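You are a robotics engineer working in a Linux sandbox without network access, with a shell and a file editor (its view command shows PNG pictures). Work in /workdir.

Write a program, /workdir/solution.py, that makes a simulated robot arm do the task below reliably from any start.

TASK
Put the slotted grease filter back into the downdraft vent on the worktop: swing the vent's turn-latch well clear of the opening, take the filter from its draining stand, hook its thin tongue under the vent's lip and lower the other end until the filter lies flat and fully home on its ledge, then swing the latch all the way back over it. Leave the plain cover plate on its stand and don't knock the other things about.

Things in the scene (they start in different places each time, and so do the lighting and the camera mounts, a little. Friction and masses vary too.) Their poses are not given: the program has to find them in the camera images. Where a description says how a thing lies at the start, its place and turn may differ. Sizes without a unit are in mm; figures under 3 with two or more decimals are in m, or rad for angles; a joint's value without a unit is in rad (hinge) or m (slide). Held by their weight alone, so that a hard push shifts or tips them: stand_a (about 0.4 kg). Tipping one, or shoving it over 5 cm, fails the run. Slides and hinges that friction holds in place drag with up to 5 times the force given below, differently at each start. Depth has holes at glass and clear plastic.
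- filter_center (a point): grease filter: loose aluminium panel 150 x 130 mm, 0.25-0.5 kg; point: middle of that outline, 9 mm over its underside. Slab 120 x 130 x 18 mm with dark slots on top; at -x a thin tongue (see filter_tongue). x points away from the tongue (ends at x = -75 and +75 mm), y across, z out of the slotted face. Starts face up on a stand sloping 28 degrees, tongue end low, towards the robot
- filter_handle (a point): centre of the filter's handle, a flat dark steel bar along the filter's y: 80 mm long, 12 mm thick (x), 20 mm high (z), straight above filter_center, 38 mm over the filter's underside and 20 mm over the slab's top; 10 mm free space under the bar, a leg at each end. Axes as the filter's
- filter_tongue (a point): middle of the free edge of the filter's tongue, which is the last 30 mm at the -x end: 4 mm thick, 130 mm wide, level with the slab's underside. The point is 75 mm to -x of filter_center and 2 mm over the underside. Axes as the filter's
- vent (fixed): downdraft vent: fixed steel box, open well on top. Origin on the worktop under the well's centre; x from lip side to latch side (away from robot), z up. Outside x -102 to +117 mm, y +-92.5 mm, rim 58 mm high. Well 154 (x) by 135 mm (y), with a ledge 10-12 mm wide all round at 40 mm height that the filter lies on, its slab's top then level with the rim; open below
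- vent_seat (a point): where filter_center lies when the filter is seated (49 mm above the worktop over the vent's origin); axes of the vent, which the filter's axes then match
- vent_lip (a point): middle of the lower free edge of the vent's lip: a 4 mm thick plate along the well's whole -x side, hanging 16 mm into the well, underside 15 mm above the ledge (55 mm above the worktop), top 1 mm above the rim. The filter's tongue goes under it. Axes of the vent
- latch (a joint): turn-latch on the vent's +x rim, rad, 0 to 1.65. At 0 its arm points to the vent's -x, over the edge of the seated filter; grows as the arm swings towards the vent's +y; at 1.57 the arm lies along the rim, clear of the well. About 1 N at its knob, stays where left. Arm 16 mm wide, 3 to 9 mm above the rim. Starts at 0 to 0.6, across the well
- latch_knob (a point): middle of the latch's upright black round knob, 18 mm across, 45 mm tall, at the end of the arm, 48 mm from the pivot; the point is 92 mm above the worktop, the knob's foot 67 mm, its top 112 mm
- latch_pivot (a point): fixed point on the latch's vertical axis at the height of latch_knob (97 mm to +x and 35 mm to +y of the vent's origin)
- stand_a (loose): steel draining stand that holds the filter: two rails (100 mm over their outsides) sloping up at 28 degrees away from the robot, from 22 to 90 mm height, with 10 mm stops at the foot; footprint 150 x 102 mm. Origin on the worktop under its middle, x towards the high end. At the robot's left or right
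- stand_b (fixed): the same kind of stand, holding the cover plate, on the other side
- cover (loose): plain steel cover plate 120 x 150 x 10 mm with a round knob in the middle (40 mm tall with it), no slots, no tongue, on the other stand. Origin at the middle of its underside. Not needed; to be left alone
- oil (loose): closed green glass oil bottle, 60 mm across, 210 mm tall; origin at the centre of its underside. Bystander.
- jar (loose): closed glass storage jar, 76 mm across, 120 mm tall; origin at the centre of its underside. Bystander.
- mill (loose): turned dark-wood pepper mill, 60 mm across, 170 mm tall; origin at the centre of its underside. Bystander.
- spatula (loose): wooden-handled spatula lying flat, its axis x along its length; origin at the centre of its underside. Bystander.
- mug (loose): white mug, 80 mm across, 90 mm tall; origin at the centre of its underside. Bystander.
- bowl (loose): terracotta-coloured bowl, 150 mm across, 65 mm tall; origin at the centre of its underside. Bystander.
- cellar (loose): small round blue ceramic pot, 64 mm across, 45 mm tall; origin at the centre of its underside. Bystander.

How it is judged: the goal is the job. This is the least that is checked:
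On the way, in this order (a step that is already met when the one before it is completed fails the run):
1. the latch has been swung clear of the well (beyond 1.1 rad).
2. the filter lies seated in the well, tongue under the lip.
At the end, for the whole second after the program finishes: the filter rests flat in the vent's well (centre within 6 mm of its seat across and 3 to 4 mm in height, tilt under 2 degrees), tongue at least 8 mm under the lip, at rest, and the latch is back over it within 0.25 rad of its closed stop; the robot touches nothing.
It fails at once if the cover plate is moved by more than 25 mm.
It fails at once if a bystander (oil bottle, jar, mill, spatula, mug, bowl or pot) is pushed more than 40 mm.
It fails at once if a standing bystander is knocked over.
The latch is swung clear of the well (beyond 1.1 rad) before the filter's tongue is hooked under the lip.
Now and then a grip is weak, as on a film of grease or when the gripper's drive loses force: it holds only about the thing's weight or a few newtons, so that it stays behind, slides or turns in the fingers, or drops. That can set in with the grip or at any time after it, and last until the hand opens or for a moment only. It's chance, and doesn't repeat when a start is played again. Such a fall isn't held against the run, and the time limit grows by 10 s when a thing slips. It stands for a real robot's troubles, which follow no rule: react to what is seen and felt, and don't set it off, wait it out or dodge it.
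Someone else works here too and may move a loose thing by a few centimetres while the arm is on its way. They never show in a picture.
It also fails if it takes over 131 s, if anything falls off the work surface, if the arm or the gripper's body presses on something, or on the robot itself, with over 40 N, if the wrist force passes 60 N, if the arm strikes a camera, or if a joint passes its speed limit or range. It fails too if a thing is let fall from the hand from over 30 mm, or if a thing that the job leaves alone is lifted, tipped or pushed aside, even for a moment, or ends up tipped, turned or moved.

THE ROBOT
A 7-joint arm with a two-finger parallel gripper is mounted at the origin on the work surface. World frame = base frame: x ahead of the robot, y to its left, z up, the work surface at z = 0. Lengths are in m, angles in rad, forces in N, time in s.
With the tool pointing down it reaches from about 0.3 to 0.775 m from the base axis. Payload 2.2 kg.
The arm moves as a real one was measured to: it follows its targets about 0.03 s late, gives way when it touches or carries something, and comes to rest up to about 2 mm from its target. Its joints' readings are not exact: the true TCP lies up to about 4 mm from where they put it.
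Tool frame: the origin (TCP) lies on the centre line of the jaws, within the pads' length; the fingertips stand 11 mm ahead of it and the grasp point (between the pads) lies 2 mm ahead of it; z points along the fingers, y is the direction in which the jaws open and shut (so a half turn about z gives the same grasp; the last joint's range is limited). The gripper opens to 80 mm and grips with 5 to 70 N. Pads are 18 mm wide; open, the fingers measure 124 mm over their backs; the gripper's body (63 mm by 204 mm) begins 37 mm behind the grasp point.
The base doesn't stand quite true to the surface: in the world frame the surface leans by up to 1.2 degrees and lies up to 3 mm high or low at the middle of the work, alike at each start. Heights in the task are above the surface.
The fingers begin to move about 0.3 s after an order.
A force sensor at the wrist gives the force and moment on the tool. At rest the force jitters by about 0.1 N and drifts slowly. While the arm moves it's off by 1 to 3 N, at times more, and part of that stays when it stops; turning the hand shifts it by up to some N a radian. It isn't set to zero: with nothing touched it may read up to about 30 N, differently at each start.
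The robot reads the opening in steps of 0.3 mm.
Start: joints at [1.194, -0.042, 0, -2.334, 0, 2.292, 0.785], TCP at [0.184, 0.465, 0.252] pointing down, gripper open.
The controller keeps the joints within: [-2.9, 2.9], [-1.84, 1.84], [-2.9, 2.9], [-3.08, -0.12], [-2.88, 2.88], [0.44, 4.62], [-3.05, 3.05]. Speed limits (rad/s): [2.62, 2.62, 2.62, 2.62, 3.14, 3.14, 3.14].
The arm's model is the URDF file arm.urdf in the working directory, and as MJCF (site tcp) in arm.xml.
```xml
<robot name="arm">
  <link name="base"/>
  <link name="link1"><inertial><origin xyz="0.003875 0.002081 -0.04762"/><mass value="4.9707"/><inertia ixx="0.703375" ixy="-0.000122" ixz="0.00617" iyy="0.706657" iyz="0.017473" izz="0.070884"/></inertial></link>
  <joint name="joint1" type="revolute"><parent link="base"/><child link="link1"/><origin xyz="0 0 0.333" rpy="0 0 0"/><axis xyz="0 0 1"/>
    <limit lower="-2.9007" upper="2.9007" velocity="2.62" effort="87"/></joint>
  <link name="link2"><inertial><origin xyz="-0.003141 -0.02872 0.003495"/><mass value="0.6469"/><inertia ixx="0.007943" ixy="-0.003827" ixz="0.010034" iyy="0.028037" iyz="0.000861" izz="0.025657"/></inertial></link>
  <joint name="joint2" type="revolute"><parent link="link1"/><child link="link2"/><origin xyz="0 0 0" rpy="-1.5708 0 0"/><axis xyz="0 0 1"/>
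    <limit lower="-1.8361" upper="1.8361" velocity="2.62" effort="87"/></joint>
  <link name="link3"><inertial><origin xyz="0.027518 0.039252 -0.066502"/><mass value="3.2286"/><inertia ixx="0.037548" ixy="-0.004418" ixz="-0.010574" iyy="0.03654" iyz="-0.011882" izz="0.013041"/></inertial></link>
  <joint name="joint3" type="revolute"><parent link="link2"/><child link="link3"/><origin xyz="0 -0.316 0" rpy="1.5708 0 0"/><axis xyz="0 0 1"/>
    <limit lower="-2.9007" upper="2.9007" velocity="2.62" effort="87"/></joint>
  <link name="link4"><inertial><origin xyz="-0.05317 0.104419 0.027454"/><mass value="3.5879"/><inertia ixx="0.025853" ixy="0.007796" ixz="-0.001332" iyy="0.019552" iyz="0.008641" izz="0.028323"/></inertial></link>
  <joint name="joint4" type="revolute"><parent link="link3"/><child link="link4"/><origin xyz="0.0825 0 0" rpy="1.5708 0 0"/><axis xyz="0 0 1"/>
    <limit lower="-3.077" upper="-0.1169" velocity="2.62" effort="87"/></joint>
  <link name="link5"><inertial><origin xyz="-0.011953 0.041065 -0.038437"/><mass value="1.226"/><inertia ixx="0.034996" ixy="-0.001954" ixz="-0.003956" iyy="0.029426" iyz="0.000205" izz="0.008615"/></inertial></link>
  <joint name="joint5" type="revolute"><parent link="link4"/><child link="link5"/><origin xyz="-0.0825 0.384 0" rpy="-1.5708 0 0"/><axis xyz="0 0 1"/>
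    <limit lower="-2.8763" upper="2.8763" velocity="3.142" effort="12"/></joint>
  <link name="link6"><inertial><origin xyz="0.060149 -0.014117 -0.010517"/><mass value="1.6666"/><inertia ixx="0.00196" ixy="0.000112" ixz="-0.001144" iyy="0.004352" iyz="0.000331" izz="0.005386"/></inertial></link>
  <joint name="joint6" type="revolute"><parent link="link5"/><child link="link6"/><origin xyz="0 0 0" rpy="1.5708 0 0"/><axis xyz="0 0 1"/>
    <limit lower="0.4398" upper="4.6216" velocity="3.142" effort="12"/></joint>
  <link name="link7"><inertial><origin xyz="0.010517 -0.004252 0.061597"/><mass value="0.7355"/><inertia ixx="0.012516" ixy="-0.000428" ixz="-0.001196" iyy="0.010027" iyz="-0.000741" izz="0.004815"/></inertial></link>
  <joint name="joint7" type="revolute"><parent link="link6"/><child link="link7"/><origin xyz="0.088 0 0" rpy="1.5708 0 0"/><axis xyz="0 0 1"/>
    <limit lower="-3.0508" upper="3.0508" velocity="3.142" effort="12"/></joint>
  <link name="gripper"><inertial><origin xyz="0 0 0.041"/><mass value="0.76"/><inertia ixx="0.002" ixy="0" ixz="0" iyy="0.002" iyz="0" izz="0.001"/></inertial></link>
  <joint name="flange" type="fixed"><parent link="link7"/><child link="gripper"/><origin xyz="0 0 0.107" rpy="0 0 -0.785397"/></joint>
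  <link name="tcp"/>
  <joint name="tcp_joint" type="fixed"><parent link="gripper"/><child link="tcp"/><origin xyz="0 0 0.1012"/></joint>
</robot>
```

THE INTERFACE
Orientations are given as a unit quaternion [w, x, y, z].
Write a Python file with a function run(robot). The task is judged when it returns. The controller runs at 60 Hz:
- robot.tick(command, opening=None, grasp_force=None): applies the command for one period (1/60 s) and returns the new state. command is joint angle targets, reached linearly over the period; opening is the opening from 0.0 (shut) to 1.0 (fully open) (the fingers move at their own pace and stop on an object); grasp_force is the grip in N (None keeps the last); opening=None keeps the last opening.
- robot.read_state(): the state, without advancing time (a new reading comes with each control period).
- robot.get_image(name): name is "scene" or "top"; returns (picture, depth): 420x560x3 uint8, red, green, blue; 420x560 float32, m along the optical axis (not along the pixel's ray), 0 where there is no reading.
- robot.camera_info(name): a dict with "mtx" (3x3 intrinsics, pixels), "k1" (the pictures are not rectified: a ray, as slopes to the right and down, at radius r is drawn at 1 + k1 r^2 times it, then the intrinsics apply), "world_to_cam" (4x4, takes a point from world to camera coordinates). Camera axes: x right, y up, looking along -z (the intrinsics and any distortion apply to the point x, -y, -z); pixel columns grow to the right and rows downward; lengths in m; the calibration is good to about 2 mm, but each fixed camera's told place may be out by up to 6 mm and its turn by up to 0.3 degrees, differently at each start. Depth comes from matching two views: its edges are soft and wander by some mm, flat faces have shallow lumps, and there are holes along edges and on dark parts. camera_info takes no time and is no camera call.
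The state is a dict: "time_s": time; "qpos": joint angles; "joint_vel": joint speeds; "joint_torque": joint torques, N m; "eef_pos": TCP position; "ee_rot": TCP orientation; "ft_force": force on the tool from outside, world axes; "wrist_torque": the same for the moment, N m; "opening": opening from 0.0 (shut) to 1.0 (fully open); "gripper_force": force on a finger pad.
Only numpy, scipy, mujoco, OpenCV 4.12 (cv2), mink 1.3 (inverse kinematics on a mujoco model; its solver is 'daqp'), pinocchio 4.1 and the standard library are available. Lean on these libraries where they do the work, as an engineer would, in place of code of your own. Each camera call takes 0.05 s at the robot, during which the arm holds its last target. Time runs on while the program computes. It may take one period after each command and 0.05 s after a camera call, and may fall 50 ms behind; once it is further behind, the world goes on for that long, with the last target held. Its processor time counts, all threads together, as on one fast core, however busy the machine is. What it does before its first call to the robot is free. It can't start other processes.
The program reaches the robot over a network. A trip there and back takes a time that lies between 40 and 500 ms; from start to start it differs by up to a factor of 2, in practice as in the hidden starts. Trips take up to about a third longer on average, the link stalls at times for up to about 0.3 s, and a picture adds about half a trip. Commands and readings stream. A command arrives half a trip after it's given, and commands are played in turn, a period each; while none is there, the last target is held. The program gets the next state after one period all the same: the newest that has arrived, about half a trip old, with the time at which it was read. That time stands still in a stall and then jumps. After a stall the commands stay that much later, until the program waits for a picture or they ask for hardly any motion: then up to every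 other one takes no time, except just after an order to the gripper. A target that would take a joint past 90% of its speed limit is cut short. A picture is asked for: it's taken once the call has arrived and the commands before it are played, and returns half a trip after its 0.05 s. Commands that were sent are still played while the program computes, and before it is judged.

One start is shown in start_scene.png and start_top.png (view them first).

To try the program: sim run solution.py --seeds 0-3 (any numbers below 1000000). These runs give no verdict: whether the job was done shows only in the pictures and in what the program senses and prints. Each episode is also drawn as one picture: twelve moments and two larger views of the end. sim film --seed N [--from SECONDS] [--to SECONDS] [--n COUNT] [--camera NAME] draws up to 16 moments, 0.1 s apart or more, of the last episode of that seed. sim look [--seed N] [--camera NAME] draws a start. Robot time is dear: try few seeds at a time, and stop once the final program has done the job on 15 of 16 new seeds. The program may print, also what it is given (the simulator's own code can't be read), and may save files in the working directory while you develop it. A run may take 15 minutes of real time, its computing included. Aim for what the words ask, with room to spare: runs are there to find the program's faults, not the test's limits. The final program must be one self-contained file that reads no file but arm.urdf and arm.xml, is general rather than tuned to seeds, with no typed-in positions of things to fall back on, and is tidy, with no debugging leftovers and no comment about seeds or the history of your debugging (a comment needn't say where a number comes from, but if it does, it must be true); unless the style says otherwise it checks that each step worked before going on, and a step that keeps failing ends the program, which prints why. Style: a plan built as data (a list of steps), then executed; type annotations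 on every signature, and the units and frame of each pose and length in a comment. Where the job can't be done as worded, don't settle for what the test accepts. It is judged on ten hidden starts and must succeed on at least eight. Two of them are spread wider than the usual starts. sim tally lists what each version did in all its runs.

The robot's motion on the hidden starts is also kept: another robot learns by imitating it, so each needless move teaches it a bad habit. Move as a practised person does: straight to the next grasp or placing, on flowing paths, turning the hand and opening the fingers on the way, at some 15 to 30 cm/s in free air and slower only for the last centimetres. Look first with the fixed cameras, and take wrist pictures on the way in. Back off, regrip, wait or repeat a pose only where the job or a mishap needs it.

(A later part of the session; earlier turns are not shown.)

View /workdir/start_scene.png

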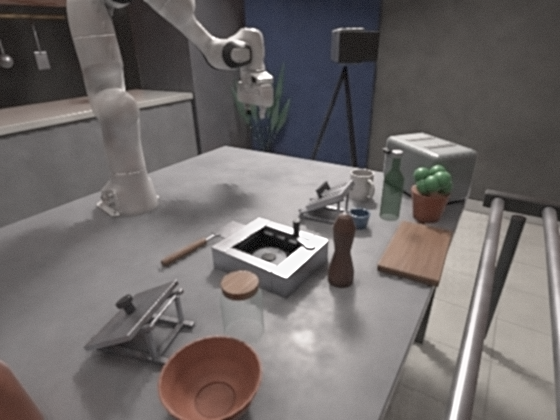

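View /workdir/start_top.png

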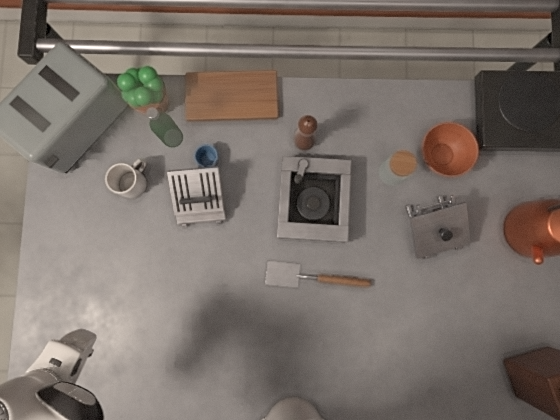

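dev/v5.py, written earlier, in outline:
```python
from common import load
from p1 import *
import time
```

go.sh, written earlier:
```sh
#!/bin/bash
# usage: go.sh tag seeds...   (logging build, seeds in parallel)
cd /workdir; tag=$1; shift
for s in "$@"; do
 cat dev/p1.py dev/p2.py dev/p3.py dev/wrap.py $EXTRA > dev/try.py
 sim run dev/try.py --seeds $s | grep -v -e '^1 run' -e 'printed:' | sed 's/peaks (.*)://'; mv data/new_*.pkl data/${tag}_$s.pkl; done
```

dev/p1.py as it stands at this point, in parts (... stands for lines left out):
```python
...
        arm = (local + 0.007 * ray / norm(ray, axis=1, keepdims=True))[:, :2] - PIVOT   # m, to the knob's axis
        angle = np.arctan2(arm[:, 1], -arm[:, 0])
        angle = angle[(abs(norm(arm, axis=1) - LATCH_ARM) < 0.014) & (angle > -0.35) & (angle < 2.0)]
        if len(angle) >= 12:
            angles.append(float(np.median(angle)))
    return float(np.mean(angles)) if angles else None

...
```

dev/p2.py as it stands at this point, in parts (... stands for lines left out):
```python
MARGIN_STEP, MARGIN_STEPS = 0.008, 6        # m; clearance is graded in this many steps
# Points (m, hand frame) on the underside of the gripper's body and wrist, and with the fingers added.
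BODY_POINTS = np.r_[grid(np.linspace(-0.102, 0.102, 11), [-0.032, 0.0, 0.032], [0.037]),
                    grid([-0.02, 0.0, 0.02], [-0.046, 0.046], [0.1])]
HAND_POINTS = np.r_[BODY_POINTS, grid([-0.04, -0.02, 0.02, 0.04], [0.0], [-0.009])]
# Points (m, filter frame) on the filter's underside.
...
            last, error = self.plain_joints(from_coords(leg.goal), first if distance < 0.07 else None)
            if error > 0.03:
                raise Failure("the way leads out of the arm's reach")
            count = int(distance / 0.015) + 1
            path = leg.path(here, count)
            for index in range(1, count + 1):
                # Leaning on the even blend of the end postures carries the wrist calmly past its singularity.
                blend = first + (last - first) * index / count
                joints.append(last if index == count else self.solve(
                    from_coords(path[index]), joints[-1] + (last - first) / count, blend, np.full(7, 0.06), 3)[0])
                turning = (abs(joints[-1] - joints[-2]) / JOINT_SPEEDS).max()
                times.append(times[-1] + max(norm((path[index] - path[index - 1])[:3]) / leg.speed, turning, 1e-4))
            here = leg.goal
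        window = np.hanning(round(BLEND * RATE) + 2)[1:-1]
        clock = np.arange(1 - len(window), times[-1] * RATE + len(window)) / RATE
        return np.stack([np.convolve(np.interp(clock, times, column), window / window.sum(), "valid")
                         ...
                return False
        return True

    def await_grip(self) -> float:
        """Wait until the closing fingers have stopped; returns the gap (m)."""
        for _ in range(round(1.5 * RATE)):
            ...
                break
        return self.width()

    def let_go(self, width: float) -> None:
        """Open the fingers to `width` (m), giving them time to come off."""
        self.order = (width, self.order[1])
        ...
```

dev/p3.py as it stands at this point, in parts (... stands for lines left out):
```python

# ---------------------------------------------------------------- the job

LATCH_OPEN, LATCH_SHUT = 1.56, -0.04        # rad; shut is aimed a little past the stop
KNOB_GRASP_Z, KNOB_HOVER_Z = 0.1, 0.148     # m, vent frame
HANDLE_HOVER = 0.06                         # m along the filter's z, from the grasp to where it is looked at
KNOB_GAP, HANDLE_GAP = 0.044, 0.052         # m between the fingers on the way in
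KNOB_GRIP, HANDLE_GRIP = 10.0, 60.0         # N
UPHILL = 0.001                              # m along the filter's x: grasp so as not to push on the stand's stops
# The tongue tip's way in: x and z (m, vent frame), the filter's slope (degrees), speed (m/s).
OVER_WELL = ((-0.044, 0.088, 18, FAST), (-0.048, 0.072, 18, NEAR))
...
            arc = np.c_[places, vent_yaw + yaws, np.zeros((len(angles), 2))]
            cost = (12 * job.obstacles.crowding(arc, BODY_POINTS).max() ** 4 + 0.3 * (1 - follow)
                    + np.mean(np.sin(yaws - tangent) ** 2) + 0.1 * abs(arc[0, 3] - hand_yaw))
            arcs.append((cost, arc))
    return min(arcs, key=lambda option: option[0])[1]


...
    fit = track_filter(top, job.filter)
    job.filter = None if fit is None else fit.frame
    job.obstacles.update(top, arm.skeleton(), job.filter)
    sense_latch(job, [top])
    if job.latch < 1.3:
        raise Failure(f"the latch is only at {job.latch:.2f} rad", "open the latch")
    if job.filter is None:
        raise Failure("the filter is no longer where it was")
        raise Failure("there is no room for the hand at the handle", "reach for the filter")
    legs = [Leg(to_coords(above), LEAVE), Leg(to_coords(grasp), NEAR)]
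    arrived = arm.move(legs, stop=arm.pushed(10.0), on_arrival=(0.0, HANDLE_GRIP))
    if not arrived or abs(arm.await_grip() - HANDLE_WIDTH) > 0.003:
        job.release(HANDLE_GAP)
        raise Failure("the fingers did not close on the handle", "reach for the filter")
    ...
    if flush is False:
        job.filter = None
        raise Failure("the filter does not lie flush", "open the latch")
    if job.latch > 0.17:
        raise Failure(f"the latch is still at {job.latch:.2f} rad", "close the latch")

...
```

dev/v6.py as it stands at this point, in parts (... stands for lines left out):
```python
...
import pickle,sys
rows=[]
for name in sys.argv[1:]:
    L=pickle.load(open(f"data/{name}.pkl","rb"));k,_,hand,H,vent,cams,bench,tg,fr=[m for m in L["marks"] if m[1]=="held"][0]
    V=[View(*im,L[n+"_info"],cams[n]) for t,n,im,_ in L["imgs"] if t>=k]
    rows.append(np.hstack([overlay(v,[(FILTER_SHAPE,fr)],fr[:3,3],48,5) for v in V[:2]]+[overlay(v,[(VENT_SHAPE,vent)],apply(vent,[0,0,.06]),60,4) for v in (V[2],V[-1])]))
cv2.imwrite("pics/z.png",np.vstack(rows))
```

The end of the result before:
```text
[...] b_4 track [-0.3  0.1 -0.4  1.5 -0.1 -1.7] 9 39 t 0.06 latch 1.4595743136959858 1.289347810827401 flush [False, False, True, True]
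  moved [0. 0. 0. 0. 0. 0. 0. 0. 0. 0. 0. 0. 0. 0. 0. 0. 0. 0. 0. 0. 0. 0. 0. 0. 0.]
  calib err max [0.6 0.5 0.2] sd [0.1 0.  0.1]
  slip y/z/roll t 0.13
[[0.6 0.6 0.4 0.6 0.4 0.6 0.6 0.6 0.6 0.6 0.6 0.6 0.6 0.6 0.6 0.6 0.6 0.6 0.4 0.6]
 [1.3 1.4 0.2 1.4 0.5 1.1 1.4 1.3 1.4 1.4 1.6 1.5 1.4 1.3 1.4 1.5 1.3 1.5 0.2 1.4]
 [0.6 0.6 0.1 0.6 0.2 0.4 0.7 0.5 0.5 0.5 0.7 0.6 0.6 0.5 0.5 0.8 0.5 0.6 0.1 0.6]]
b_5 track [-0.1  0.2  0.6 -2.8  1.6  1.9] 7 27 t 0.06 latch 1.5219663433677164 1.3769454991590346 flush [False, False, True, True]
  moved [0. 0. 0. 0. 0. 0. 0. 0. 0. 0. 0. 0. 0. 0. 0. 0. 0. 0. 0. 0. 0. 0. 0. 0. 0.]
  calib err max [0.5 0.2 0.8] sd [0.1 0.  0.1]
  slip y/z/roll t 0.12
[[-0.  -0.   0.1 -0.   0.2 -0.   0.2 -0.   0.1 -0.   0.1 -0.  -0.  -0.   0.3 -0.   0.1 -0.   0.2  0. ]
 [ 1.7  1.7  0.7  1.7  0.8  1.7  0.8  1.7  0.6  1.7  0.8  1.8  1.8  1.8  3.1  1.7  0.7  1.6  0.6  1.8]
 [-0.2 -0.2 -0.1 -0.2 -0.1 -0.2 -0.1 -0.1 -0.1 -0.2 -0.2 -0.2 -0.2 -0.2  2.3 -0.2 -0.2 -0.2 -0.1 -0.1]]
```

```bash
cd /workdir; python - <<'E'
def rep(a,b):
    global s
    assert s.count(a)==1,a
    s=s.replace(a,b)
s=open("dev/p1.py").read()
rep("        if len(angle) >= 12:\n","        if len(angle) >= 12 and np.mean(abs(angle - np.median(angle)) < 0.25) > 0.7:\n")
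open("dev/p1.py","w").write(s)
s=open("dev/p2.py").read()
rep("[-0.046, 0.046], [0.1])]","[-0.046, 0.046], [0.1]),\n                    grid([-0.12, -0.09, -0.06], [-0.05, 0.0, 0.05], [0.17])]")
rep('''            count = int(distance / 0.015) + 1
            path = leg.path(here, count)
''','''            count = int(distance / 0.015) + 1
            turn = (last - first) @ (1, 0, 1, 0, -1, 0, -1)     # rad: about the yaw that the joints make
            here[3] += 2 * np.pi * round((leg.goal[3] - here[3] - turn) / (2 * np.pi))
            path = leg.path(here, count)
''')
rep("            here = leg.goal\n","            here = leg.goal.copy()\n")
a=s.index("    def await_grip(");b=s.index("    def let_go(")
s=s[:a]+'''    def await_grip(self, width: float) -> bool:
        """Wait for the closing fingers; returns whether they press on something `width` (m) thick."""
        for _ in range(2 * RATE):
            self.tick(self.sent[0])
            if abs(self.width() - width) < 0.001 and self.state["gripper_force"] > 1.0:
                return True
            if self.width() < width / 2:
                break
        return False

'''+s[b:]
open("dev/p2.py","w").write(s)
s=open("dev/p3.py").read()
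rep("LATCH_OPEN, LATCH_SHUT = 1.56, -0.04        # rad; shut is aimed a little past the stop","LATCH_OPEN, LATCH_SHUT = 1.6, -0.1          # rad; shut is aimed past the stop, as the arm gives way\nLATCH_CLEAR, LATCH_HOME = 1.25, 0.16        # rad; what the checks ask for")
rep("UPHILL = 0.001 ","UPHILL = 0.002 ")
rep("abs(arm.await_grip() - HANDLE_WIDTH) > 0.003","not arm.await_grip(HANDLE_WIDTH)")
rep("job.latch > 0.17","job.latch > LATCH_HOME")
rep('''    sense_latch(job, [top])
    if job.latch < 1.3:
''','''    if job.latch < LATCH_CLEAR:     # the angle last seen, from before the swing
        sense_latch(job, [top])
    if job.latch < LATCH_CLEAR:
''')
rep('''            arcs.append((cost, arc))
''','''            if abs(arc[:, 3] - bearing + np.pi / 4).max() < 2.85:       # the last joint's range
                arcs.append((cost, arc))
''')
rep("    arcs = []\n","    bearing = np.arctan2(places[:, 1], places[:, 0])\n    arcs = []\n")
open("dev/p3.py","w").write(s)
E
cat > dev/fault.py <<'E'
_F={"n":0,"t0":None}
_mark=mark
def mark(*a):
    _mark(*a)
    if a[0]==FAULT[0] and _F["t0"] is None: _F["t0"]=len(_L["ticks"])
_tick=_R.tick
def _ft(s,c,opening=None,grasp_force=None):
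    if _F["t0"] is not None and 0<=len(_L["ticks"])-_F["t0"]-FAULT[1]*60<35: opening=.22
    return _tick(s,c,opening,grasp_force)
_R.tick=_ft
E
mk(){ echo "FAULT=$1" > dev/x.py; cat dev/fault.py >> dev/x.py; }
mk '("carry the filter",1.0)'; EXTRA=dev/x.py dev/go.sh f 6
mk '("carry the filter",-0.0)'; EXTRA=dev/x.py dev/go.sh f 7
mk '("hook and lower the filter",0.0)'; EXTRA=dev/x.py dev/go.sh f 8
echo "SIDE_NUDGES=(0.006,0.002,-.002,0,0)" > dev/x.py; EXTRA=dev/x.py dev/go.sh f 9
```

```text
seed 6: ran (38.41 s, 2.48 s of it while the program computed)
   {'wrist_N': 6.81, 'joint_speed': 0.55}
    13.6 s, carry the filter: the filter slipped from the fingers
    16.0 s, reach for the filter: the filter is no longer where it was
    22.9 s, reach for the filter: the filter is no longer where it was
    29.8 s, reach for the filter: the filter is no longer where it was
    36.8 s, reach for the filter: the filter is no longer where it was
    Giving up: 'reach for the filter' failed 4 times; the last time, the filter is no longer where it was.
seed 6 drawn, picture: /workdir/pics/film_19_6.png
seed 7: ran (33.23 s, 0.84 s of it while the program computed)
   {'wrist_N': 7.62, 'joint_speed': 0.55}
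    14.2 s, carry the filter: the filter slipped from the fingers
      held [-3.3 -2.3 -1.6 -1.6  2.4  1.2] 4 26.9
      down True flush True 0.0375 [-2.1 -0.5  2.1]
      final latch -0.04 flush True
    Done: the filter is seated and the latch is at -0.04 rad.
seed 7 drawn, picture: /workdir/pics/film_20_7.png
seed 8: ran (57.55 s, 2.56 s of it while the program computed)
   {'wrist_N': 19.42, 'joint_speed': 0.56}
      held [ 0.2  1.8  0.6 -7.2  4.8 37.8] 8 33.1
      down False flush False 0.043 [ 1.5 -0.9 17.2]
    16.6 s, hook and lower the filter: the filter slipped from the fingers
    23.7 s, reach for the filter: the filter is no longer where it was
      held [  1.   -0.5   2.3   6.5  21.3 158.2] 9 25.7
      down False flush None 0.0429 [ 7.8 -0.3  7.3]
    38.3 s, hook and lower the filter: the filter did not go home
      held [   1.1  -17.5   -6.7    2.1   -4.3 -213.5] 7 24.8
      down False flush False 0.0405 [15.1 -4.8 -2. ]
    44.4 s, hook and lower the filter: the filter did not go home
      held [ 1.3 -0.3  2.4 -1.9 -3.3  1. ] 4 16.9
      down False flush False 0.0408 [13.7 -3.4 -1.7]
    50.1 s, hook and lower the filter: the filter did not go home
      held [ 2.8  0.1  2.2  0.2 -3.   0.5] 4 18.0
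      down False flush False 0.0407 [13.4 -3.9 -2. ]
    56.0 s, hook and lower the filter: the filter did not go home
    Giving up: 'hook and lower the filter' failed 5 times; the last time, the filter did not go home.
seed 8 drawn, picture: /workdir/pics/film_21_8.png
seed 9: ran (35.26 s, 1.04 s of it while the program computed)
   {'wrist_N': 14.17, 'joint_speed': 0.55}
      held [-1.7 -2.2  1.9  2.   5.9 -0.8] 12 38.5
      down False flush False 0.0428 [ 9.9 -3.7  7.1]
    18.1 s, hook and lower the filter: the filter did not go home
      held [ 1.9  2.   4.2 -3.  32.8 51.4] 12 42.4
      down False flush False 0.0426 [10.4 -3.9  8.3]
    23.2 s, hook and lower the filter: the filter did not go home
      held [ 2.1  2.5  2.4 -2.7 13.4 85.3] 14 48.8
      down True flush True 0.0375 [-0.9 -0.8  7. ]
      final latch -0.01 flush True
    Done: the filter is seated and the latch is at -0.01 rad.
seed 9 drawn, picture: /workdir/pics/film_22_9.png
```

View /workdir/pics/film_19_6.png

```bash
cd /workdir; cat > dev/v7.py <<'E'
from v5 import *
import pickle,sys
ims=[]
for name in sys.argv[1:]:
    L=pickle.load(open(f"data/{name}.pkl","rb"))
    V={n:View(*im,L[n+"_info"],inv(L[n+"_info"]["world_to_cam"])) for _,n,im,_ in L["imgs"][:2]};B,vent=calibrate(V)
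    held={m[0]:m[-1] for m in L["marks"] if m[1]=="held"}
    for t,n,im,st in L["imgs"][3:]:
        v=View(*im,L[n+"_info"],V[n].camera);it=[];c=st["eef_pos"]*[1,1,.6];lab=""
        if t in held: it=[(FILTER_SHAPE,held[t])];lab="held %s"%(to_coords(inv(vent)@held[t])*U)
        elif n=="top":
            f=find_filter(v)
            if f: it=[(FILTER_SHAPE,f.frame)];c=f.frame[:3,3];lab="%s %d %.0f"%(to_coords(f.frame)*U,f.slots,f.support)
        o=overlay(v,it,c,60,4);cv2.putText(o,f"{name} {st['time_s']:.1f}",(5,15),0,.5,(0,255,255));cv2.putText(o,lab,(5,35),0,.45,(0,255,255));ims.append(o)
while len(ims)%4: ims.append(ims[0]*0)
cv2.imwrite("pics/z.png",np.vstack([np.hstack(ims[i:i+4]) for i in range(0,min(len(ims),16),4)]))
E
python dev/v7.py f_6; cp pics/z.png pics/z1.png; python dev/v7.py f_8; python dev/tl.py f_9
```

View /workdir/pics/z1.png

View /workdir/pics/z.png

View /workdir/pics/tl.png

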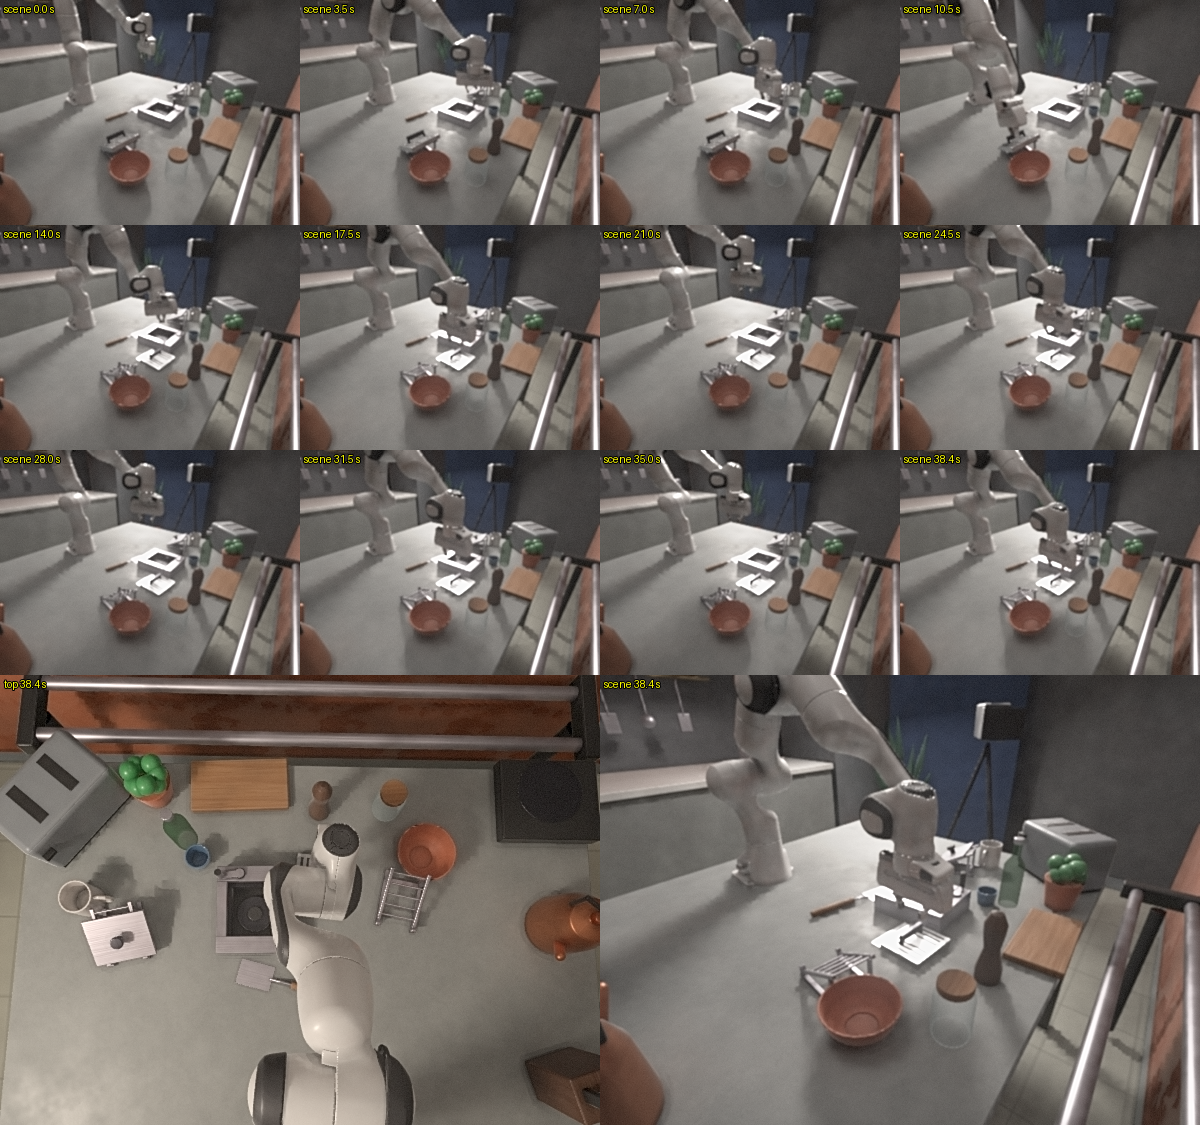

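```text
25.883333333333333
```

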